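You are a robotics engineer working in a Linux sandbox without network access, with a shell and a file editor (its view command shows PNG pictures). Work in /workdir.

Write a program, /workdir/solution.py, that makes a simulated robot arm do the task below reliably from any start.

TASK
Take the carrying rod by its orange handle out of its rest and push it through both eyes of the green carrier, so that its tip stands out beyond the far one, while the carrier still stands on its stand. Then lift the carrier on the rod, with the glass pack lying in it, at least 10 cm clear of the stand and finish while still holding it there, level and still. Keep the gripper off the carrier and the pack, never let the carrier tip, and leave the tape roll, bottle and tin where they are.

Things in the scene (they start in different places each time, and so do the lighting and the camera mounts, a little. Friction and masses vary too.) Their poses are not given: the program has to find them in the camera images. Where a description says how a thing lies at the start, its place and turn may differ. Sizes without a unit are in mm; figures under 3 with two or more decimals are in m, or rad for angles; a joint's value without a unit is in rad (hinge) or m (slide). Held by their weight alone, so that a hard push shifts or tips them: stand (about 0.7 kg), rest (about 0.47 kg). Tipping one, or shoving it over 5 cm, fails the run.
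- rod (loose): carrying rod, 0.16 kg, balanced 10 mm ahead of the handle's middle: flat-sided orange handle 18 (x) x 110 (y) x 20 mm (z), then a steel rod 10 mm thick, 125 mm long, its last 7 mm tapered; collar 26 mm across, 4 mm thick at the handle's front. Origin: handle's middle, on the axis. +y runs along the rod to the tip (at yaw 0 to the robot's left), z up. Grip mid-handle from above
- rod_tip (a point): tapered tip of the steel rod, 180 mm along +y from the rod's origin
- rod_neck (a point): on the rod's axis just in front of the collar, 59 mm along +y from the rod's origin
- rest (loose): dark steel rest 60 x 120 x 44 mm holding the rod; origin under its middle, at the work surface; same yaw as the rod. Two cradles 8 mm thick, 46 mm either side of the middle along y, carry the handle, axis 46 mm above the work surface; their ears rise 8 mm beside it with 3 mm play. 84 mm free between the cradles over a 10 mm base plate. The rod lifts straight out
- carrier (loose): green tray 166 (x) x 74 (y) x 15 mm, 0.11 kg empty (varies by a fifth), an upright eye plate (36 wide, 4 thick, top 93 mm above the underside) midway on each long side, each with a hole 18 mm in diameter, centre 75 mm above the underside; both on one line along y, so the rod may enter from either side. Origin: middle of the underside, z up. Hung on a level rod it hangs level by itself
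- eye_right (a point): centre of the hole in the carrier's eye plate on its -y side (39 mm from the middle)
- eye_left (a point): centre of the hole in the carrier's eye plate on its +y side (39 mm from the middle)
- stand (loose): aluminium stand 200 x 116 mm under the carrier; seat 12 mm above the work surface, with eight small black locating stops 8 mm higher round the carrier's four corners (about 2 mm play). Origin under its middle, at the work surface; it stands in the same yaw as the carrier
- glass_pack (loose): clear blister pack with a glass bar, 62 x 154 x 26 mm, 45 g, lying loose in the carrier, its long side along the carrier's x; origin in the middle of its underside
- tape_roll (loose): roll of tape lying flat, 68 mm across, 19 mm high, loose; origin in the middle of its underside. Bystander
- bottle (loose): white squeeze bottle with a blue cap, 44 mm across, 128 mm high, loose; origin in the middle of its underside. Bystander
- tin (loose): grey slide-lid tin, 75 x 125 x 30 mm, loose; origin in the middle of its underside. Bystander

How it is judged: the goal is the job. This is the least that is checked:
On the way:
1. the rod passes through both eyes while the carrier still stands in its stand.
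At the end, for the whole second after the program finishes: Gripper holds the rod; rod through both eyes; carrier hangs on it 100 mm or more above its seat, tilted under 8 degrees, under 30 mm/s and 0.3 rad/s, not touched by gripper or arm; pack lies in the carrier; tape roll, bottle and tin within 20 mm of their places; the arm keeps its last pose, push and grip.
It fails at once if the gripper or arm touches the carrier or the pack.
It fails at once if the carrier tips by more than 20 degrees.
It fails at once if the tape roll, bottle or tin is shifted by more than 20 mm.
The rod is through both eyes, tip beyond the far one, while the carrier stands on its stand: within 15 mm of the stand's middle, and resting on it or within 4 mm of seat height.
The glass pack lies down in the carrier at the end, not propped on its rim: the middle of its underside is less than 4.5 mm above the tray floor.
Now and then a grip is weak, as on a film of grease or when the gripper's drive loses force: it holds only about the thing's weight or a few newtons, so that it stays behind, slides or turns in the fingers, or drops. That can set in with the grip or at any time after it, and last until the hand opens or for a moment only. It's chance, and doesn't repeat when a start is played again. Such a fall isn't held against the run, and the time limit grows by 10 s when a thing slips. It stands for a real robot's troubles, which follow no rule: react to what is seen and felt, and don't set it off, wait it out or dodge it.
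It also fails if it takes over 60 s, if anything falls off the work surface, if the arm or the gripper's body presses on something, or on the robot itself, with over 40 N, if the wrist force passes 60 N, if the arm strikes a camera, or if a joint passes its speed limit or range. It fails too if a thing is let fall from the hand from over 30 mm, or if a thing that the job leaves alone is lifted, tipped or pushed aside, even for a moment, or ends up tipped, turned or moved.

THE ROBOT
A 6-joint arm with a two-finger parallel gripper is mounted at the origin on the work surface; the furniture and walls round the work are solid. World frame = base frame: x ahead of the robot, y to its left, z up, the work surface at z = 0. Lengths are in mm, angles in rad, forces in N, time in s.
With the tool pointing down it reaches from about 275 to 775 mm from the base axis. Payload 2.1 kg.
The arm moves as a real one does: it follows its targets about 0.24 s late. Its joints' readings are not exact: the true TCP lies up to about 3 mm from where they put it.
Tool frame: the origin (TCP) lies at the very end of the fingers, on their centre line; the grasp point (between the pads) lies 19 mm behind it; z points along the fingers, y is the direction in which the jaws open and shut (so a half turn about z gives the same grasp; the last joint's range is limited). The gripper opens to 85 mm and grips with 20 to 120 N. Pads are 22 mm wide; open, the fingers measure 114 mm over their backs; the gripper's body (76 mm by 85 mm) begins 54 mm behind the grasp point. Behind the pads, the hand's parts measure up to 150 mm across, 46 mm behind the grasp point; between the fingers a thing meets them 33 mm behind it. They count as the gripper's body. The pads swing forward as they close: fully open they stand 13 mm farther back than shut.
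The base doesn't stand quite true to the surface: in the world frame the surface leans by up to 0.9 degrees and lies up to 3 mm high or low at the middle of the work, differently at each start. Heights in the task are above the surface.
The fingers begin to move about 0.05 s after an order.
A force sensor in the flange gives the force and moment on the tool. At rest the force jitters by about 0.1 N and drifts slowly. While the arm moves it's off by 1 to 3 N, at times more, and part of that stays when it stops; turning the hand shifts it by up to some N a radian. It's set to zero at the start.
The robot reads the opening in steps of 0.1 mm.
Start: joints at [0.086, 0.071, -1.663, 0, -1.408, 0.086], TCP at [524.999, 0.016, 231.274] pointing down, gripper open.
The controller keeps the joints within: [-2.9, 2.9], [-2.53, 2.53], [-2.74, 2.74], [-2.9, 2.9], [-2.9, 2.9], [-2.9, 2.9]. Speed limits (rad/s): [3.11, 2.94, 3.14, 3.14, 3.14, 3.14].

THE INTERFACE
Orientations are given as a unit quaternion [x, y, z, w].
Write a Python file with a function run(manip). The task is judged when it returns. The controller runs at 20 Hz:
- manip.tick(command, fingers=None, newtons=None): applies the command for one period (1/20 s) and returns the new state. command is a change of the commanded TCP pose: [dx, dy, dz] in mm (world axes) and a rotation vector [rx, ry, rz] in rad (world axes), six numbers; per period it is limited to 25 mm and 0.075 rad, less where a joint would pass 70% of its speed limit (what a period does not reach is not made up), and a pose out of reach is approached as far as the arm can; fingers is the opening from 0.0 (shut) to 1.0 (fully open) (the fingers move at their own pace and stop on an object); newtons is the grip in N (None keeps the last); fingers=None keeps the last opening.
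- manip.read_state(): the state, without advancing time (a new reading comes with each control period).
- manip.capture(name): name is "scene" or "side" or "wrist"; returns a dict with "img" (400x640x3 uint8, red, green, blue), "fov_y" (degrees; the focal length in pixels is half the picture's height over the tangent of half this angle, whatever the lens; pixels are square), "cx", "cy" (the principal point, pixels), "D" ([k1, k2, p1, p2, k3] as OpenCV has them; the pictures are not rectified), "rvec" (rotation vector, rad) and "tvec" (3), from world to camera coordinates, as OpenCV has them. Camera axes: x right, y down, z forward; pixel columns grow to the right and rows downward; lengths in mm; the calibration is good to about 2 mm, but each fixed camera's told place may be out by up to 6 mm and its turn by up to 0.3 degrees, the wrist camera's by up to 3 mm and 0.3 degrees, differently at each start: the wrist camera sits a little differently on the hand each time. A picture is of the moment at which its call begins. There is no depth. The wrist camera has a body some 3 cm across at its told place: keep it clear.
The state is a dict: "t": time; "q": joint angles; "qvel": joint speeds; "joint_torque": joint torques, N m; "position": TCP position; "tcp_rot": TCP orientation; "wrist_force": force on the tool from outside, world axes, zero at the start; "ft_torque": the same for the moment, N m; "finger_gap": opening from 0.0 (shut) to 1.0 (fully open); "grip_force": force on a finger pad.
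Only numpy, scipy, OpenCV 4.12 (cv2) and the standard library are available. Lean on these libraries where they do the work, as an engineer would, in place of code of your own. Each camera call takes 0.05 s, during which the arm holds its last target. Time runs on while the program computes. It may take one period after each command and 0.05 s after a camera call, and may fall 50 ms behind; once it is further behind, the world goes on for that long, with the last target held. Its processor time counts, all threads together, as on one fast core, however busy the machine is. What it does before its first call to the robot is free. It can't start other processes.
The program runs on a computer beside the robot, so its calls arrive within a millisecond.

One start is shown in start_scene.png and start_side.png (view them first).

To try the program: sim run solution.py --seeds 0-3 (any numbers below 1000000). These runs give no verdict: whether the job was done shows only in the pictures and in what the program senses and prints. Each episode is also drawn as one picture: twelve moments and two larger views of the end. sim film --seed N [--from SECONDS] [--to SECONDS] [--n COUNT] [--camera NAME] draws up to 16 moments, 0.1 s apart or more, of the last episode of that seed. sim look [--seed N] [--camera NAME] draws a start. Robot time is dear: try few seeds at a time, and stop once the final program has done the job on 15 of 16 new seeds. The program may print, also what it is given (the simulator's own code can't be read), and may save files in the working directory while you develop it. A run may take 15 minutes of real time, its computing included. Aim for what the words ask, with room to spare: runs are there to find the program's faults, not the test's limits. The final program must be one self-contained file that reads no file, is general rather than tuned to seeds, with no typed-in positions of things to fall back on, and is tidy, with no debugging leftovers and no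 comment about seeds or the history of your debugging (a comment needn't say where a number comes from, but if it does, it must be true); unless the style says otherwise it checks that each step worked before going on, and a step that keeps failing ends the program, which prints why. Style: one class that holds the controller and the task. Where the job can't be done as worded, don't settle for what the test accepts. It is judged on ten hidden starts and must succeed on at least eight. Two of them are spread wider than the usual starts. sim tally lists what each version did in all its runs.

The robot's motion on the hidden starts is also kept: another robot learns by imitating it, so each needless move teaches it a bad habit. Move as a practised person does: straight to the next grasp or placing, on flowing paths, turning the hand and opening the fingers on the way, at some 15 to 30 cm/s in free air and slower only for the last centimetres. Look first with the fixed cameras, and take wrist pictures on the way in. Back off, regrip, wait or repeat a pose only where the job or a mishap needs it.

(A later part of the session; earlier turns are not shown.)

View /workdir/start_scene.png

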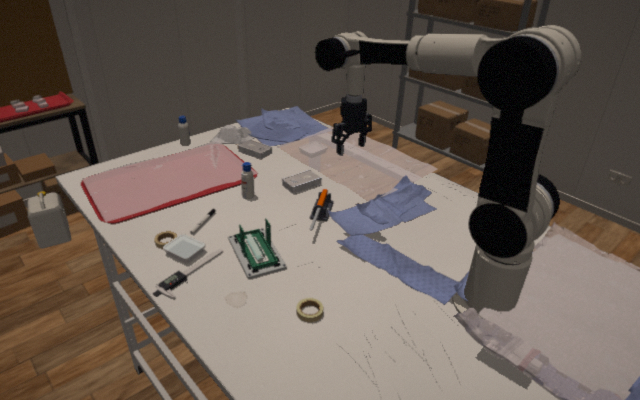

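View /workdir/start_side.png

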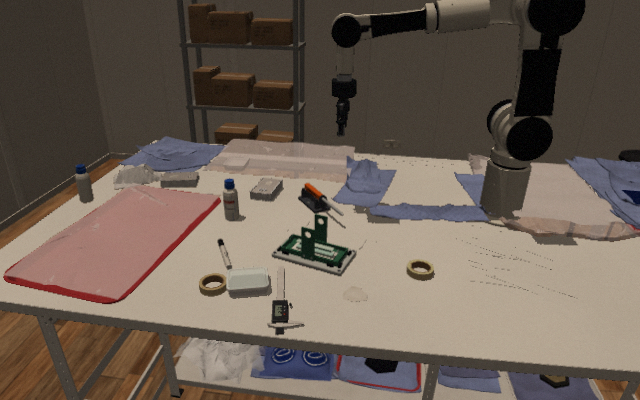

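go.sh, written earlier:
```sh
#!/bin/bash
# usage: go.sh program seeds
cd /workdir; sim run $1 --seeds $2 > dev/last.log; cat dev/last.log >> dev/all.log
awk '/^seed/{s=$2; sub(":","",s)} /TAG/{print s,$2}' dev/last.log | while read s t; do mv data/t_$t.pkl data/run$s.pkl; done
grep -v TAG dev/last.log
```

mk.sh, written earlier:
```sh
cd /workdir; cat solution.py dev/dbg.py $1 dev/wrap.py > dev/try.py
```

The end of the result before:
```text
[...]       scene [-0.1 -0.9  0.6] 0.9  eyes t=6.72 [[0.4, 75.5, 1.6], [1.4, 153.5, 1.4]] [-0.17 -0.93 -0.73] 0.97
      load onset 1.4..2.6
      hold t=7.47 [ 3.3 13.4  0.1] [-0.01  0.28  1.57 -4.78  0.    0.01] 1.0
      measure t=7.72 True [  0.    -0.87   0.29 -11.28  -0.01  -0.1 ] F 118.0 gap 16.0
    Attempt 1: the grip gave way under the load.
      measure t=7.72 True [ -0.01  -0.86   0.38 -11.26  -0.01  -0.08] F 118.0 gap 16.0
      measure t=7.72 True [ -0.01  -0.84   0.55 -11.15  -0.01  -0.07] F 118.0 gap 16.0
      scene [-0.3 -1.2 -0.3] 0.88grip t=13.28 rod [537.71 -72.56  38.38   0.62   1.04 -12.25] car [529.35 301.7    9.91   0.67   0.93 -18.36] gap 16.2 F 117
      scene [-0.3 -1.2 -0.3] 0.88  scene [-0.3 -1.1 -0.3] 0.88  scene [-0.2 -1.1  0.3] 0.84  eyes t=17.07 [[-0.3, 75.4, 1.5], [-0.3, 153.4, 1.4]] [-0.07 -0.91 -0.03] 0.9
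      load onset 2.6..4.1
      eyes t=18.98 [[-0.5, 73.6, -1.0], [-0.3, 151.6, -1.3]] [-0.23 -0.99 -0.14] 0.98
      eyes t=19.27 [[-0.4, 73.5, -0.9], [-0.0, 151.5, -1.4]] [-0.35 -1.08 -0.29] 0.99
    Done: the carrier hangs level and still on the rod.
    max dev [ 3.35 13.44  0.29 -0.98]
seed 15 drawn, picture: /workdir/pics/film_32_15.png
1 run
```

```bash
cd /workdir; PYTHONPATH=dev python3 - <<'E'
from ed import edit
edit('solution.py',
('["grip_force"] > 19 else','["grip_force"] > 18.6 else'),
('fingers=None, within=2.0):','fingers=None, within=2.0, every=5):'),
('yield period % 5 == 3 and period > 5','yield period >= 8 and (period - 8) % every == 0'),
('''            if not any(map(self.slipped, self.travel(lambda: route, LIFT_SPEED, LOAD_SPEED))):
''','''            rising = self.travel(lambda: route, LIFT_SPEED, start_speed=LOAD_SPEED, every=3)
            if not any(self.slipped(due) for due in rising):
'''))
E
cat > dev/inj2.py <<'E'


_Dbg = CarrierLift
class CarrierLift(_Dbg):
    bad = True; k = None
    def on_line(s, d): return raised(super().on_line(d), -11 if s.bad else 0)
    def find_again(s): s.bad = False; super().find_again()
    def lift(s):
        if s.k is None: s.k = 0
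        return super().lift()
    def tick(s, *a, **k):
        super().tick(*a, **k)
        if s.k is not None:
            s.k += 1
            if s.k in (16, 17): s.state = {**s.state, 'grip_force': 50.}
E
cat > dev/inj3.py <<'E'


class CarrierLift(_Base):
    def run(s):
        s.survey(); s.hold = inv(GRASP); P = s.poses
        g = lambda T: np.round([T[0,3],T[1,3],T[2,3],np.degrees(rotvec_of(T)[2])])
        print('S', g(P['rod']), g(P['carrier']), np.round([x.share for x in s.seen], 2), 'reach', norm(s.on_line(BEFORE)[:2,3]).round(), 'way', len(s.way_to_eyes(s.grasp_pose())), round(s.way_to_eyes(s.grasp_pose())[1][2,3]))
E
sh dev/mk.sh dev/inj2.py; dev/go.sh dev/try.py 16; sh dev/mk.sh dev/inj3.py; dev/go.sh dev/try.py 100-129 | grep -E ' S |Stop|Error' | cat -n
```

```text
seed 16: ran (23.6 s, 0.15 s of it while the program computed)
  peaks (forces smoothed over 0.04 s; joint_speed as a share of its limit): {'wrist_N': 12.05, 'joint_speed': 0.46}
  printed:
    survey [711.94  77.17  49.25  -0.22   0.37  48.19] [601.6  299.81  14.5   -0.35   0.24  -6.42] [1.   0.88 1.   0.97 1.   0.88]
    grip t=3.83 rod [713.12  77.28  46.42   0.3    0.49  48.21] car [602.25 300.33  13.18  -0.33   0.64  -6.32] gap 16.0 F 117
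       wrist [-0.51  3.17 -0.63  0.07  0.1   0.18] arm [-0.02  0.08  0.06] lag 1.0 pts [113, 143, 108, 160, 220, 154, 138, 90, 34, 0]
      scene [-0.1 -0.3 -0.2] 0.89  scene [0.  4.8 0.1] 0.89Attempt 1: the rod caught on an eye plate.
      measure t=6.42 True [ 0.05  0.36 -1.8   0.09 -0.05 -0.03] F 117.1 gap 16.0
      measure t=6.97 True [ 0.06  0.3  -2.07  0.29 -0.05 -0.05] F 117.2 gap 16.0
    survey [712.68  77.93  46.44   0.4    0.31  48.56] [602.39 302.72  12.39   0.21   0.46  -6.27] [1.   0.91 0.97 0.97 1.   1.  ]
    grip t=13.95 rod [713.01  77.91  46.14   0.39   0.23  48.52] car [602.62 302.62  12.37   0.13   0.45  -6.21] gap 16.0 F 117
       wrist [-0.51  3.17 -0.63  0.07  0.1   0.18] arm [-0.02  0.08  0.06] lag 1.0 pts [114, 144, 10, 30, 44]
      scene [-0.   0.1 -0.1] 0.89  scene [-0.   0.1 -0. ] 0.87  scene [0.1 0.1 0.2] 0.9  eyes t=17.90 [[0.1, 77.5, -0.6], [0.3, 155.5, -1.7]] [-0.77  0.16 -0.14] 0.86
      load onset 1.7..3.1
      measure t=19.15 True [ 0.11  0.33 -1.29 -0.44 -0.01 -0.04] F 117.2 gap 16.0
      eyes t=19.15 [[0.3, 75.1, -3.7], [0.3, 153.1, -4.1]] [-0.35 -0.17 -0.05] 0.96
      eyes t=20.75 [[0.1, 75.1, -3.6], [0.1, 153.1, -4.1]] [-0.37  1.18 -0.01] 0.95
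      eyes t=21.05 [[0.4, 75.1, -3.6], [0.4, 153.1, -4.1]] [-0.37 -0.85 -0.  ] 0.96
      eyes t=21.35 [[0.2, 75.1, -3.7], [0.2, 153.1, -4.2]] [-0.37  0.73  0.  ] 0.96
      eyes t=21.65 [[0.3, 75.1, -3.6], [0.4, 153.1, -4.1]] [-0.36 -0.39 -0.03] 0.95
      eyes t=21.95 [[0.2, 75.1, -3.6], [0.2, 153.1, -4.1]] [-0.36  0.3  -0.01] 0.94
      eyes t=22.25 [[0.3, 75.1, -3.7], [0.3, 153.1, -4.1]] [-0.35  0.02 -0.02] 0.94
    Done: the carrier hangs level and still on the rod.
    max dev [ 0.46  1.    0.13 -1.  ]
seed 16 drawn, picture: /workdir/pics/film_33_16.png
1 run
     1	    S [524. -36.  45.   4.] [603. 305.  10. -18.] [1.   0.9  0.95 0.95 1.   0.82] reach 538.0 way 3 67
     2	    S [714. -46.  47.  -0.] [582. 162.  11.   4.] [1.   0.86 0.96 0.98 0.   0.92] reach 599.0 way 3 69
     3	    S [647.  -2.  39.   9.] [408. 203.   8.  -8.] [1.   0.88 1.   0.95 1.   1.  ] reach 377.0 way 4 61
     4	    S [519.  36.  43. -21.] [642. 286.  10.  14.] [1.   0.83 0.97 0.99 1.   0.83] reach 701.0 way 3 66
     5	    S [558. -40.  42. -12.] [550. 323.  12. -15.] [1.   0.94 0.93 0.99 1.   0.88] reach 502.0 way 3 66
     6	    S [556. -38.  46.  -8.] [505. 340.  13.   1.] [1.   0.79 0.96 0.97 1.   0.77] reach 520.0 way 3 69
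     7	    S [594. -76.  43.  -9.] [501. 274.  12.  -2.] [1.   0.86 0.96 0.98 1.   0.8 ] reach 496.0 way 3 66
     8	    S [ 558. -162.   46.   -5.] [601. 197.  11.   9.] [1.   0.88 0.95 0.97 1.   0.91] reach 640.0 way 3 67
     9	    S [ 516. -146.   43.  -14.] [478. 299.  12.  -6.] [1.   0.89 1.   0.99 1.   0.88] reach 459.0 way 3 66
    10	    S [ 546. -133.   49.   18.] [439. 320.  10.  -7.] [1.   0.81 1.   0.97 1.   0.95] reach 422.0 way 3 68
    11	    S [606.  52.  46.   4.] [533. 315.  13.  -0.] [1.   0.89 1.   0.99 1.   0.9 ] reach 539.0 way 3 68
    12	    S [578. -60.  48.  30.] [440. 309.  14.   6.] [1.   0.91 1.   0.99 1.   1.  ] reach 472.0 way 3 69
    13	    S [535.  48.  44.  -7.] [451. 363.   8. -20.] [1.   0.81 0.97 0.99 1.   1.  ] reach 402.0 way 3 64
    14	    S [ 502. -127.   46.  -13.] [486. 305.  14.   4.] [1.   0.82 0.96 0.95 1.   0.87] reach 509.0 way 3 69
    15	    S [ 505. -199.   45.   20.] [458. 272.   9.   8.] [0.97 0.89 0.92 0.97 1.   0.91] reach 492.0 way 3 66
    16	    S [ 555. -120.   42.   -2.] [615. 207.   9.  13.] [0.97 0.81 1.   0.93 1.   0.73] reach 665.0 way 3 64
    17	    S [587.  32.  46.  -4.] [445. 304.  13.  18.] [1.   0.86 0.96 1.   1.   0.9 ] reach 524.0 way 3 68
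    18	    S [707. -58.  40.  21.] [483. 352.  11.  -6.] [1.   0.87 0.96 0.97 0.   0.92] reach 477.0 way 3 64
    19	    S [630. -62.  40. -16.] [473. 268.   9. -12.] [1.   0.83 1.   0.96 1.   0.89] reach 429.0 way 3 63
    20	    S [619. -12.  44. -11.] [612. 228.  12. -14.] [1.   0.91 0.97 0.97 1.   0.92] reach 555.0 way 3 66
    21	    S [ 529. -150.   45.  -28.] [624. 244.   8.   6.] [1.   0.88 1.   0.96 1.   0.91] reach 649.0 way 3 65
    22	    S [655.  16.  43.  10.] [477. 314.  12.   3.] [1.   0.9  1.   0.98 1.   0.95] reach 497.0 way 3 66
    23	    S [ 627. -110.   45.  -24.] [515. 226.  10. -12.] [1.   0.92 1.   0.98 1.   0.92] reach 468.0 way 3 67
    24	    S [521. -57.  47.  -5.] [630. 147.  13. -13.] [1.   0.91 0.96 0.99 1.   0.9 ] reach 585.0 way 3 69
    25	    S [ 565. -151.   39.   -7.] [456. 366.  12.  10.] [1.   0.9  0.95 0.96 1.   0.67] reach 516.0 way 3 65
    26	    S [570.  95.  44.   7.] [611. 311.  11. -13.] [0.98 0.85 1.   0.95 1.   0.79] reach 566.0 way 4 66
    27	    S [532. -26.  48. -20.] [570. 289.  12.  19.] [1.   0.86 1.   0.99 0.99 0.89] reach 649.0 way 3 69
    28	    S [639.  57.  41.   0.] [431. 329.   8.  16.] [1.   0.79 1.   0.99 1.   1.  ] reach 508.0 way 3 63
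    29	    S [ 557. -124.   42.  -13.] [476. 382.  11.  -4.] [1.   0.87 1.   0.98 0.99 0.75] reach 485.0 way 3 65
    30	    S [702.  89.  49.  40.] [437. 160.  13.  16.] [1.   0.76 1.   0.87 1.   0.95] reach 503.0 way 4 70
```

```bash
cd /workdir; PYTHONPATH=dev python3 - <<'E'
from ed import edit
edit('solution.py',
('heights, ahead):','heights, heading):'),('in doubt, towards the point `ahead`','in doubt, towards `heading`'),
('apply(inv(rod), ahead)[1] > 0','rod[:3, 1] @ heading > 0'),
('''        ahead = poses["carrier"][:3, 3] if first else apply(self.tcp, (1000, 0, 0))
        poses["rod"] = find_rod(views, heights, ahead)''','''        heading = (0, 1, 0) if first else self.tcp[:3, 0]       # yaw 0, or as it was held
        poses["rod"] = find_rod(views, heights, heading)'''),
('def glancing(self, start, midway, *rest):','def glancing(self, start, midway, *onward):'),('[start, leant, *rest]','[start, leant, *onward]'))
E
awk 'length>100{print FILENAME": "FNR}' solution.py; sed -n '/^class /,$p' solution.py; sim run solution.py --seeds 200-215
```

```text
class CarrierLift:
    """The controller and the task. Each step returns what went wrong, or None if it worked."""

    def __init__(self, manip):
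        self.manip = manip
        self.state = manip.read_state()
        # The unknowns of the fit. Beside the things' poses these are a correction for each camera,
        # the "arm's" error in direction, and the wrist pictures' "lag" in ms, kept as a shift in x.
        self.poses = {name: np.eye(4) for name in ("world", "arm", *CAMERAS)}
        self.poses["lag"] = pose((5, 0, 0))
        self.commanded = self.tcp
        self.motion = np.zeros(6)       # the hand's twist per ms
        self.periods = 0
        self.gains = {}         # each camera's white balance
        self.mount = None       # tool to wrist camera, as told
        self.wrist_view = None  # the latest wrist picture
        self.free, self.ties, self.seen = [], [], []    # the joint fit of the scene
        self.carrier_known = False      # whether its fitted pose is still to be trusted
        self.rest = None        # the rod's pose in its rest
        self.in_rest = True     # whether the rod was last found there
        self.width = 18         # of the handle as it lies
        self.hold = None        # the rod's pose in the tool
        self.hold_seen = None   # the same as one wrist picture has it, to tell slips by

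    def run(self):
        self.survey()
        self.approach()
        for attempt in range(1, ATTEMPTS + 1):
            trouble = self.grip() or self.carry() or self.thread() or self.lift()
            if not trouble:
                print("Done: the carrier hangs level and still on the rod.")
                return
            print(f"Attempt {attempt}: {trouble}.")
            self.put_down()
            if attempt < ATTEMPTS:
                self.find_again()
        raise RuntimeError(f"{ATTEMPTS} attempts failed")

    # ------------------------------------------------------------------------------ motion

    @property
    def tcp(self):
        told = pose(self.state["position"], Rotation.from_quat(self.state["tcp_rot"]).as_rotvec())
        return turned(told, self.poses["arm"])

    @property
    def target(self):
        return turned(self.commanded, self.poses["arm"])

    def tick(self, target=None, fingers=None):
        """One control period towards the target."""
        goal = self.commanded if target is None else turned(target, inv(self.poses["arm"]))
        shift, turn = (goal - self.commanded)[:3, 3], rotvec_of(goal @ inv(self.commanded))
        step = np.r_[shift, turn] / max(1, norm(shift) / MAX_SHIFT, norm(turn) / MAX_TURN)
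        then, before = self.state["t"], self.tcp
        self.state = self.manip.tick(step, fingers, GRIP)
        self.motion = difference(before, self.tcp) / (1000 * (self.state["t"] - then))
        self.commanded = pose(step[:3]) @ turned(self.commanded, pose(rotvec=step[3:]))
        self.periods += 1

    def travel(self, route, speed=FREE_SPEED, start_speed=FREE_SPEED, end_speed=FREE_SPEED,
               fingers=None, within=2.0, every=5):
        """Moves along the poses that route() gives, which may change on the way.

        Yields after each period, true when a picture is due, until the arm is `within` of the end.
        """
        start, begun = self.target, self.periods
        steps = schedule(spline([start, *route()]), speed, start_speed, end_speed)
        while (period := self.periods - begun) < len(steps) + 15:
            if period > len(steps) and norm((self.tcp - self.target)[:3, 3]) < within:
                return
            point = spline([start, *route()])(steps[min(period, len(steps) - 1)])
            self.tick(hand_pose(point), fingers)
            yield period >= 8 and (period - 8) % every == 0

    def move(self, route, **options):
        for _ in self.travel(lambda: route, **options):
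            pass

    def halt(self):
        """Takes the target, which runs ahead of the arm, back to where the arm is."""
        here = self.tcp
        for _ in range(4):
            self.tick(here)

    def presses(self, force_before, limit):
        return self.state["wrist_force"][2] - force_before > limit

    # ----------------------------------------------------------------------------- sensing

    def look(self, name):
        shot = self.manip.capture(name)
        self.periods += 1
        image = shot["img"].astype(np.float32)
        height, width = image.shape[:2]
        if name not in self.gains:      # most of the bright pixels show the white work surface
            pixels = image[::6, ::6].reshape(-1, 3)
            bright = pixels[pixels[:, 1] >= np.percentile(pixels[:, 1], 72)]
            self.gains[name] = np.diag(170 / np.median(bright, axis=0))
        view = SimpleNamespace(
            name=name, image=cv2.transform(image, self.gains[name]), size=np.array([width, height]),
            T=pose(np.ravel(shot["tvec"]), np.ravel(shot["rvec"])), D=np.ravel(shot["D"]),
            focal=height / 2 / np.tan(np.radians(shot["fov_y"]) / 2),
            centre=np.array([shot["cx"], shot["cy"]]))
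        if name == "wrist":
            if self.mount is None:
                self.mount = view.T @ self.tcp
            view.hand, view.motion = inv(view.T) @ self.mount, np.zeros(6)
            # The gripper fills the picture below the fingertips.
            view.size[1] = project(view, apply(self.mount, [(12, 0, 0)]))[0, 1]
            self.wrist_view = view
        return view

    def survey(self):
        """Finds rod and carrier with all cameras, and starts the joint fit of the scene."""
        poses, first = self.poses, self.rest is None
        views = [self.look(name) for name in CAMERAS]
        poses["carrier"] = find_carrier(views)
        heights = [ROD_HEIGHT] if self.in_rest else np.arange(11, 70, 12)
        heading = (0, 1, 0) if first else self.tcp[:3, 0]       # yaw 0, or as it was held
        poses["rod"] = find_rod(views, heights, heading)
        self.free, self.ties = ["rod", "carrier"], []
        if first:       # rest and stand share one surface, which is nearly level
            beside = levelled(inv(poses["carrier"]) @ poses["rod"], ROD_HEIGHT - SEAT)
            self.ties.append(("carrier", "rod", beside, (30, 30, 0.3, 0.002, 0.002, 0.3)))
            self.expect("carrier", (30, 30, 3, 0.009, 0.009, 0.3))
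            for name, error in {**CAMERAS, "arm": 1.0, "lag": 6.0}.items():
                self.free.append(name)
                self.expect(name, [error] * 3 + [0.003] * 3)
        else:
            self.expect("rod", (30, 30, 15, 0.05, 0.002, 0.3))
            self.expect("carrier", (30, 30, 8, 0.03, 0.03, 0.3))
            if self.in_rest:
                self.ties.append(("world", "rod", self.seated(), IN_REST))
        things = ("rod", "carrier")
        self.seen = self.sightings(views, things)
        self.refit((12, 12), slice(-len(things)))       # the fixed cameras first
        self.refit((16, 12, 6, 4, 2), slice(None))
        for thing in things:
            if sum(s.share > 0.5 for s in self.seen if s.thing == thing) < (1 if first else 2):
                raise RuntimeError(f"the {thing} is not to be seen, or lies overturned")
        self.carrier_known = True

    def sightings(self, views, things):
        rod = partial(rod_edges, width=self.width)
        return [SimpleNamespace(view=view, thing=thing, motion=camera_motion(view), share=0.0,
                                edges=carrier_edges if thing == "carrier" else rod)
                for view in views for thing in things]

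    def expect(self, name, sigmas):
        self.ties.append(("world", name, self.poses[name], sigmas))

    def refit(self, reaches, fresh):
        fit(self.poses, self.free, self.ties, self.seen, reaches, fresh)

    def refine(self, things):
        """Adds a wrist picture to the joint fit."""
        view = self.look("wrist")
        view.motion = self.motion
        self.seen += self.sightings([view], things)
        self.refit((10, 4, 2), slice(-len(things), None))

    def track(self, view, thing, expected, sigmas, reaches=(10, 4, 3, 2)):
        """A thing's pose in one picture, near the expected one, and the share of edges found."""
        poses, seen = {**self.poses, thing: expected}, self.sightings([view], [thing])
        fit(poses, [thing], [("world", thing, expected, sigmas)], seen, reaches)
        return poses[thing], seen[0].share

    def rod_in_hand(self, view, expected, freedom=1.0, **options):
        """The rod's pose in the tool; between flat pads it can only slide and pitch."""
        hand = pictured_hand(self.poses, view)
        sigmas = (0.02, 5 * freedom, 3 * freedom, 0.06 * freedom, 0.0003, 0.0003)
        rod, share = self.track(view, "rod", hand @ expected, sigmas, **options)
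        return inv(hand) @ rod, share

    def carrier_on_rod(self, expected):
        """The carrier in the rod's frame, if the last wrist picture has both eyes on the rod."""
        rod = self.pictured_rod()
        for slide in (0, 10, -10, 20):
            carrier, share = self.track(self.wrist_view, "carrier",
                                        rod @ pose((0, slide, 0)) @ expected, [5] * 3 + [0.05] * 3)
            x, y, z = apply(inv(rod) @ carrier, (0, EYE_FACE, EYE_HEIGHT))
            if share > 0.6 and np.hypot(x, z) < 10 and y < TIP - 7:
                return inv(rod) @ carrier
        return None

    def eye_shift(self, name):
        """How far a fixed camera sees the eyes from where they should be."""
        carrier = self.poses["carrier"]
        seen, share = self.track(self.look(name), "carrier", carrier,
                                 (1, 2, 2, 0.1, 0.002, 0.005), (12, 9, 6, 4))
        self.carrier_known &= share > 0.5
        return apply(inv(carrier) @ seen, (0, 0, EYE_HEIGHT)) - (0, 0, EYE_HEIGHT)

    def pictured_rod(self):
        return pictured_hand(self.poses, self.wrist_view) @ self.hold

    def holding(self):
        return 13 < self.state["finger_gap"] * STROKE < 23

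    def slipped(self, picture_due):
        """Whether the fingers feel, or the wrist camera shows, that the grip has given way."""
        if not self.holding() or self.state["grip_force"] < 0.7 * GRIP:
            return True
        if not picture_due:
            return False
        hold, share = self.rod_in_hand(self.look("wrist"), self.hold_seen)
        marks = [(0, NECK, 0), (0, TIP, 0)]
        neck, tip = np.abs(apply(inv(self.hold_seen) @ hold, marks) - marks)
        return share < 0.6 or neck[1] > 2.5 or neck[2] > 1.8 or tip[2] > 7

    def measure_hold(self):
        """Finds the rod in the fingers after a slip; false if it is not there."""
        if not self.holding():
            return False
        view = self.look("wrist")
        pivot = pose((0, BALANCE, 0))
        for pitch in (0, -0.2, 0.2, -0.4, 0.4, -0.6, -0.8):
            guess = self.hold_seen @ pivot @ pose(rotvec=(pitch, 0, 0)) @ inv(pivot)
            guess, _ = self.rod_in_hand(view, guess, 2.0, reaches=(30, 15, 6, 3, 3))
            hold, share = self.rod_in_hand(view, guess)
            if share > 0.85:
                self.hold, self.hold_seen = hold @ inv(self.hold_seen) @ self.hold, hold
                return True
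        return False

    # ---------------------------------------------------------------------------- planning

    def grasp_pose(self):
        """The hand at the handle, with the fingertips clear of the surface if the rod is on it."""
        hand = self.poses["rod"] @ GRASP
        if self.rest is None:
            return hand
        return raised(hand, max(0, 3.5 - ROD_HEIGHT - (inv(self.rest) @ hand)[2, 3]))

    def seated(self):
        """The rod in its rest, where it lies a little lower when rolled on its side."""
        return raised(self.rest, (18 - self.width) / 2)

    def on_line(self, depth):
        """The hand with the rod on the line of the eyes, its tip `depth` past the middle."""
        return self.poses["carrier"] @ pose((0, depth - TIP, EYE_HEIGHT)) @ inv(self.hold)

    def tip(self):
        """The rod's tip from the point midway between the eyes, in the carrier's axes."""
        rod = inv(self.poses["carrier"]) @ self.tcp @ self.hold
        return apply(rod, (0, TIP, 0)) - (0, 0, EYE_HEIGHT)

    def glancing(self, start, midway, *onward):
        """A route's midway pose, leant just enough for the camera to see the carrier in passing."""
        carrier, view = self.poses["carrier"], self.wrist_view
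        marks = apply(carrier, [(0, 0, 60), (-60, 0, 0), (60, 0, 0)])
        axis = np.cross(carrier[:3, 3] - midway[:3, 3], (0, 0, 1))
        for lean in np.arange(0, 0.61, 0.1):
            leant = turned(midway, pose(rotvec=lean * axis / norm(axis)))
            hands = map(hand_pose, spline([start, leant, *onward])(np.linspace(0, 0.4, 9)))
            if any(in_picture(view, project(view, apply(self.mount @ inv(T), marks)), 12).all()
                   for T in hands):
                break
        return leant

    def way_to_eyes(self, start):
        """The shortest of a few ways from a grasp to the near eye that clears the carrier."""
        carrier, goal = self.poses["carrier"], self.on_line(BEFORE)
        climb = max(goal[2, 3] - start[2, 3], 35)
        out, up = raised(start, climb - 22), raised(start, climb)
        depth = apply(inv(carrier) @ up @ self.hold, (0, TIP, 0))[1]
        back = pose(carrier[:3, 1] * min(0, BEFORE - 10 - depth)) @ up
        lead_in = self.on_line(np.clip(depth, BEFORE - 25, BEFORE - 5))
        rod = apply(self.hold, lattice([0], np.linspace(-55, TIP, 24), [0]))
        fingers = lattice((-12, 12), (-30, 30), (0, -40))
        for way in ([out, up, lead_in], [out, up, back, lead_in],
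                    [out, raised(up, 70), raised(lead_in, 70), lead_in]):
            hands = map(hand_pose, spline([start, *way, goal])(np.linspace(0.25, 1, 30)))
            swept = np.concatenate([apply(inv(carrier) @ T, np.r_[rod, fingers]) for T in hands])
            if box_distance(swept, np.concatenate(PLATES)) > 16:
                break
        return way

    # ------------------------------------------------------------------------------- steps

    def approach(self):
        """Goes to the handle in one sweep, taking wrist pictures of rod and carrier on the way."""
        if not reachable(self.grasp_pose()):
            raise RuntimeError("the handle is out of reach")

        def way_down(grasp):
            return [raised(grasp, 90), raised(grasp, 45), grasp]

        start, goal = coordinates(self.target), coordinates(self.grasp_pose())
        midway = hand_pose(start + (goal - start) * (0.5, 0.5, 0.1, 0.45, 0, 0))
        midway = self.glancing(self.target, midway, *way_down(self.grasp_pose()))
        self.descend(lambda grasp: [midway, *way_down(grasp)])

    def descend(self, route):
        force = self.state["wrist_force"][2]
        for due in self.travel(lambda: route(self.grasp_pose()), end_speed=NEAR_SPEED,
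                               fingers=OPEN, within=4.0):
            height = (self.tcp - self.grasp_pose())[2, 3]
            if height > 60:
                force = self.state["wrist_force"][2]
            elif self.presses(force, 10):
                self.halt()
                break
            if due:
                self.refine(("rod", "carrier") if height > 120 else ("rod",))

    def grip(self):
        """Shuts the fingers, and learns how the rod lies in them."""
        poses, gaps = self.poses, []
        while len(gaps) < 5 or (len(gaps) < 25 and np.ptp(gaps[-2:]) > 0.15):
            self.tick(fingers=SHUT)
            self.refit((2,), slice(len(gaps) % 6, None, 6))     # match the pictures once more
            gaps.append(self.state["finger_gap"] * STROKE)
        if self.holding():
            self.width = 20 if gaps[-1] + PAD_GIVE * self.state["grip_force"] > 18.6 else 18
            # The pads centre the rod and turn it their way; its height and pitch stay.
            poses["held"] = self.tcp @ inv(GRASP)
            self.free.append("held")
            self.expect("held", (0.2, 30, 30, 0.3, 0.003, 0.002))
            self.ties.append(("rod", "held", np.eye(4), (5, 0.5, 0.3, 0.002, 0.1, 0.1)))
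            self.refine(["held"])
            self.hold = inv(self.tcp) @ poses["held"]
            self.hold_seen, _ = self.rod_in_hand(self.wrist_view, self.hold)
        if self.rest is None:
            self.rest = poses["rod"]
        return None if self.holding() else "the fingers missed the handle"

    def carry(self):
        """Lifts the rod out and brings its tip in front of the near eye."""
        if self.slipped(False):
            return "the grip is weak"
        if not self.in_rest:
            return "the fallen rod has to go back in its rest for a true grip"

        def effort(carrier):
            hand = carrier @ pose((0, BEFORE - TIP, EYE_HEIGHT)) @ inv(self.hold)
            return not reachable(hand), abs(coordinates(hand)[3] - coordinates(self.target)[3])

        carrier = self.poses["carrier"]
        self.poses["carrier"] = min((carrier, carrier @ HALF_TURN), key=effort)
        route = [*self.way_to_eyes(self.target), self.on_line(BEFORE)]
        for due in self.travel(lambda: route, start_speed=NEAR_SPEED, within=5.0):
            if self.slipped(due):
                self.halt()
                return "the grip gave way before the rod reached the carrier"
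        return None

    def thread(self):
        """Pushes the rod through both eyes, checking at each that the carrier stays put."""
        untouched = self.eye_shift("scene")
        checks = [-EYE_FACE + 3.5, EYE_FACE]
        for due in self.travel(lambda: [self.on_line(THROUGH)], NEAR_SPEED, within=4.0):
            to_check = checks[0] - self.tip()[1] if checks else np.inf
            if to_check < 0:
                checks.pop(0)
                if norm(self.eye_shift("scene") - untouched) > 2.8:
                    self.halt()
                    self.carrier_known = False
                    return "the rod caught on an eye plate"
            elif self.slipped(due and to_check > 4):
                self.halt()
                return "the grip gave way in the eyes"
        if self.slipped(True):
            return "the grip gave way in the eyes"
        expected = inv(self.pictured_rod()) @ self.poses["carrier"]
        on_rod = self.carrier_on_rod(expected)
        if on_rod is None:
            self.carrier_known = False
            return "the rod is not through both eyes"
        self.poses["carrier"] = self.poses["carrier"] @ levelled(inv(expected) @ on_rod, 0)
        return None

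    def lift(self):
        """Takes up the load in the middle of the eyes, so that it won't swing, and lifts it."""
        route = [raised(self.on_line(THROUGH), height) for height in (1, 3, LIFT)]
        for _ in range(ATTEMPTS):
            rising = self.travel(lambda: route, LIFT_SPEED, start_speed=LOAD_SPEED, every=3)
            if not any(self.slipped(due) for due in rising):
                return self.check_hanging()
            self.halt()
            # A grip that still bears the carrier in the air is sound: level the rod and go on.
            if not (self.measure_hold() and self.tip()[2] > 20 and not self.slipped(True)
                    and self.carrier_on_rod(HANGING) is not None):
                break
            route = [raised(self.on_line(THROUGH), LIFT)]
        return "the grip gave way under the load"

    def check_hanging(self):
        """Checks that the carrier hangs high, level and, over half a swing, still."""
        rolls = []
        while len(rolls) < 4 or np.ptp(rolls[-4:]) > 0.024:
            if len(rolls) > 100:
                raise RuntimeError("the carrier is lifted but keeps swinging")
            self.tick()
            if self.slipped(True):
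                return "the grip gave way under the load"
            on_rod = self.carrier_on_rod(HANGING)
            if on_rod is None:
                return "the carrier is not on the rod"
            carrier = inv(self.poses["carrier"]) @ self.pictured_rod() @ on_rod
            if carrier[2, 3] < 110 or carrier[2, 2] < np.cos(0.1):
                return "the carrier hangs low or tilted"
            rolls.append(rotvec_of(carrier)[1])
        return None

    # ---------------------------------------------------------------------------- recovery

    def unthread(self):
        """If the rod is in the eyes, sets the carrier on its stand and draws the rod out."""
        x, depth, height = self.tip()
        if abs(x) > 15 or depth < -EYE_FACE - 5:
            return
        if height > 15:
            on_rod = self.carrier_on_rod(HANGING)
            if on_rod is None:
                self.move([raised(self.on_line(BEFORE), height)], within=8.0)
                return
            depth = TIP - on_rod[1, 3]
            self.move([raised(self.on_line(depth), h) for h in (height / 2, 0)],
                      end_speed=LOAD_SPEED)
        elif abs(height) > 2:
            self.move([self.on_line(depth)], speed=LOAD_SPEED)
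        if self.measure_hold():
            self.move([self.on_line(max(depth - d, BEFORE)) for d in (2, 6, TIP)],
                      speed=1.5 * NEAR_SPEED, start_speed=LOAD_SPEED, within=10.0)

    def put_down(self):
        """If the rod is still in the fingers, frees it from the carrier and lays it in its rest."""
        if not self.measure_hold():
            return
        if self.in_rest:
            self.unthread()
        if self.slipped(True) and not self.measure_hold():
            return
        here, seated = self.target, self.seated() @ pose((0, 1, 0)) @ inv(self.hold)
        if self.in_rest:        # back the way it came
            away = norm((seated - here)[:2, 3])
            route = [T for T in self.way_to_eyes(seated)[::-1]
                     if away > 10 and norm((seated - T)[:2, 3]) < away + 10]
        else:
            climb = (seated - here)[2, 3] + 45
            route = [raised(here, climb - 15), raised(here, climb),
                     raised(seated, 45), raised(seated, 25)]
        force = np.inf
        for _ in self.travel(lambda: [*route, seated], end_speed=LOAD_SPEED):
            force = min(force, self.state["wrist_force"][2])
            if self.presses(force, 10):
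                self.halt()
                break

    def find_again(self):
        """Opens the hand and brings it to the handle again, wherever the rod now lies."""
        for _ in range(6):
            self.tick(fingers=OPEN)
        rest = self.seated()
        rod, share = self.track(self.look("wrist"), "rod", rest, IN_REST, (20, 10, 4, 2))
        self.in_rest = share > 0.85 and abs(difference(rest, rod)[0]) < 8
        if not self.in_rest:
            self.width = 19
        elif self.carrier_known and all(
                norm(self.eye_shift(name)) < 3 for name in ("scene", "side")):
            self.poses["rod"] = rod
            self.free, self.ties, self.seen = ["rod"], [("world", "rod", rest, IN_REST)], []
            height = max(0, (self.target - self.grasp_pose())[2, 3])
            self.descend(lambda grasp: [raised(grasp, height), raised(grasp, height / 2), grasp])
            return
        x, y, z, yaw, _, _ = coordinates(self.target)
        self.move([hand_pose(np.array([x, y, max(z, SURVEY_HEIGHT), yaw, 0, 0]))])
        self.survey()
        self.approach()


def run(manip):
    cv2.setNumThreads(1)
    try:
        CarrierLift(manip).run()
    except RuntimeError as error:
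        print(f"Stopped: {error}.")
seed 200: ran (10.42 s, 0.07 s of it while the program computed)
  peaks (forces smoothed over 0.04 s; joint_speed as a share of its limit): {'wrist_N': 13.91, 'joint_speed': 0.5}
  printed:
    Done: the carrier hangs level and still on the rod.
seed 201: ran (9.64 s, 0.09 s of it while the program computed)
  peaks (forces smoothed over 0.04 s; joint_speed as a share of its limit): {'wrist_N': 16.29, 'joint_speed': 0.42}
  printed:
    Done: the carrier hangs level and still on the rod.
seed 202: ran (9.73 s, 0.08 s of it while the program computed)
  peaks (forces smoothed over 0.04 s; joint_speed as a share of its limit): {'wrist_N': 12.99, 'joint_speed': 0.4}
  printed:
    Done: the carrier hangs level and still on the rod.
seed 203: ran (10.33 s, 0.08 s of it while the program computed)
  peaks (forces smoothed over 0.04 s; joint_speed as a share of its limit): {'wrist_N': 15.31, 'joint_speed': 0.49}
  printed:
    Done: the carrier hangs level and still on the rod.
seed 204: ran (10.26 s, 0.11 s of it while the program computed)
  peaks (forces smoothed over 0.04 s; joint_speed as a share of its limit): {'wrist_N': 13.42, 'joint_speed': 0.39}
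  printed:
    Done: the carrier hangs level and still on the rod.
seed 205: ran (10.97 s, 0.07 s of it while the program computed)
  peaks (forces smoothed over 0.04 s; joint_speed as a share of its limit): {'wrist_N': 14.12, 'joint_speed': 0.36}
  printed:
    Done: the carrier hangs level and still on the rod.
seed 206: ran (10.46 s, 0.11 s of it while the program computed)
  peaks (forces smoothed over 0.04 s; joint_speed as a share of its limit): {'wrist_N': 13.66, 'joint_speed': 0.39}
  printed:
    Done: the carrier hangs level and still on the rod.
seed 207: ran (9.82 s, 0.07 s of it while the program computed)
  peaks (forces smoothed over 0.04 s; joint_speed as a share of its limit): {'wrist_N': 12.58, 'joint_speed': 0.41}
  printed:
    Done: the carrier hangs level and still on the rod.
seed 208: ran (10.1 s, 0.05 s of it while the program computed)
  peaks (forces smoothed over 0.04 s; joint_speed as a share of its limit): {'wrist_N': 14.59, 'joint_speed': 0.44}
  printed:
    Done: the carrier hangs level and still on the rod.
seed 209: ran (9.67 s, 0.07 s of it while the program computed)
  peaks (forces smoothed over 0.04 s; joint_speed as a share of its limit): {'wrist_N': 15.23, 'joint_speed': 0.39}
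  printed:
    Done: the carrier hangs level and still on the rod.
seed 210: ran (10.25 s, 0.1 s of it while the program computed)
  peaks (forces smoothed over 0.04 s; joint_speed as a share of its limit): {'wrist_N': 14.41, 'joint_speed': 0.55}
  printed:
    Done: the carrier hangs level and still on the rod.
seed 211: ran (11.98 s, 0.08 s of it while the program computed)
  peaks (forces smoothed over 0.04 s; joint_speed as a share of its limit): {'wrist_N': 15.03, 'joint_speed': 0.39}
  printed:
    Attempt 1: the grip gave way before the rod reached the carrier.
    Done: the carrier hangs level and still on the rod.
seed 212: ran (23.41 s, 0.16 s of it while the program computed)
  peaks (forces smoothed over 0.04 s; joint_speed as a share of its limit): {'wrist_N': 14.44, 'joint_speed': 0.46}
  printed:
    Attempt 1: the grip gave way before the rod reached the carrier.
    Attempt 2: the rod is not through both eyes.
    Done: the carrier hangs level and still on the rod.
seed 213: ran (10.7 s, 0.15 s of it while the program computed)
  peaks (forces smoothed over 0.04 s; joint_speed as a share of its limit): {'wrist_N': 12.92, 'joint_speed': 0.38}
  printed:
    Done: the carrier hangs level and still on the rod.
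seed 214: ran (10.13 s, 0.23 s of it while the program computed)
  peaks (forces smoothed over 0.04 s; joint_speed as a share of its limit): {'wrist_N': 15.51, 'joint_speed': 0.4}
  printed:
    Done: the carrier hangs level and still on the rod.
seed 215: ran (10.45 s, 0.1 s of it while the program computed)
  peaks (forces smoothed over 0.04 s; joint_speed as a share of its limit): {'wrist_N': 14.85, 'joint_speed': 0.42}
  printed:
    Done: the carrier hangs level and still on the rod.
seed 200 drawn, picture: /workdir/pics/film_79_200.png
seed 201 drawn, picture: /workdir/pics/film_79_201.png
seed 202 drawn, picture: /workdir/pics/film_79_202.png
seed 203 drawn, picture: /workdir/pics/film_79_203.png
seed 204 drawn, picture: /workdir/pics/film_79_204.png
seed 205 drawn, picture: /workdir/pics/film_79_205.png
seed 206 drawn, picture: /workdir/pics/film_79_206.png
seed 207 drawn, picture: /workdir/pics/film_79_207.png
seed 208 drawn, picture: /workdir/pics/film_79_208.png
seed 209 drawn, picture: /workdir/pics/film_79_209.png
seed 210 drawn, picture: /workdir/pics/film_79_210.png
seed 211 drawn, picture: /workdir/pics/film_79_211.png
seed 212 drawn, picture: /workdir/pics/film_79_212.png
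seed 213 drawn, picture: /workdir/pics/film_79_213.png
seed 214 drawn, picture: /workdir/pics/film_79_214.png
seed 215 drawn, picture: /workdir/pics/film_79_215.png
16 run
```

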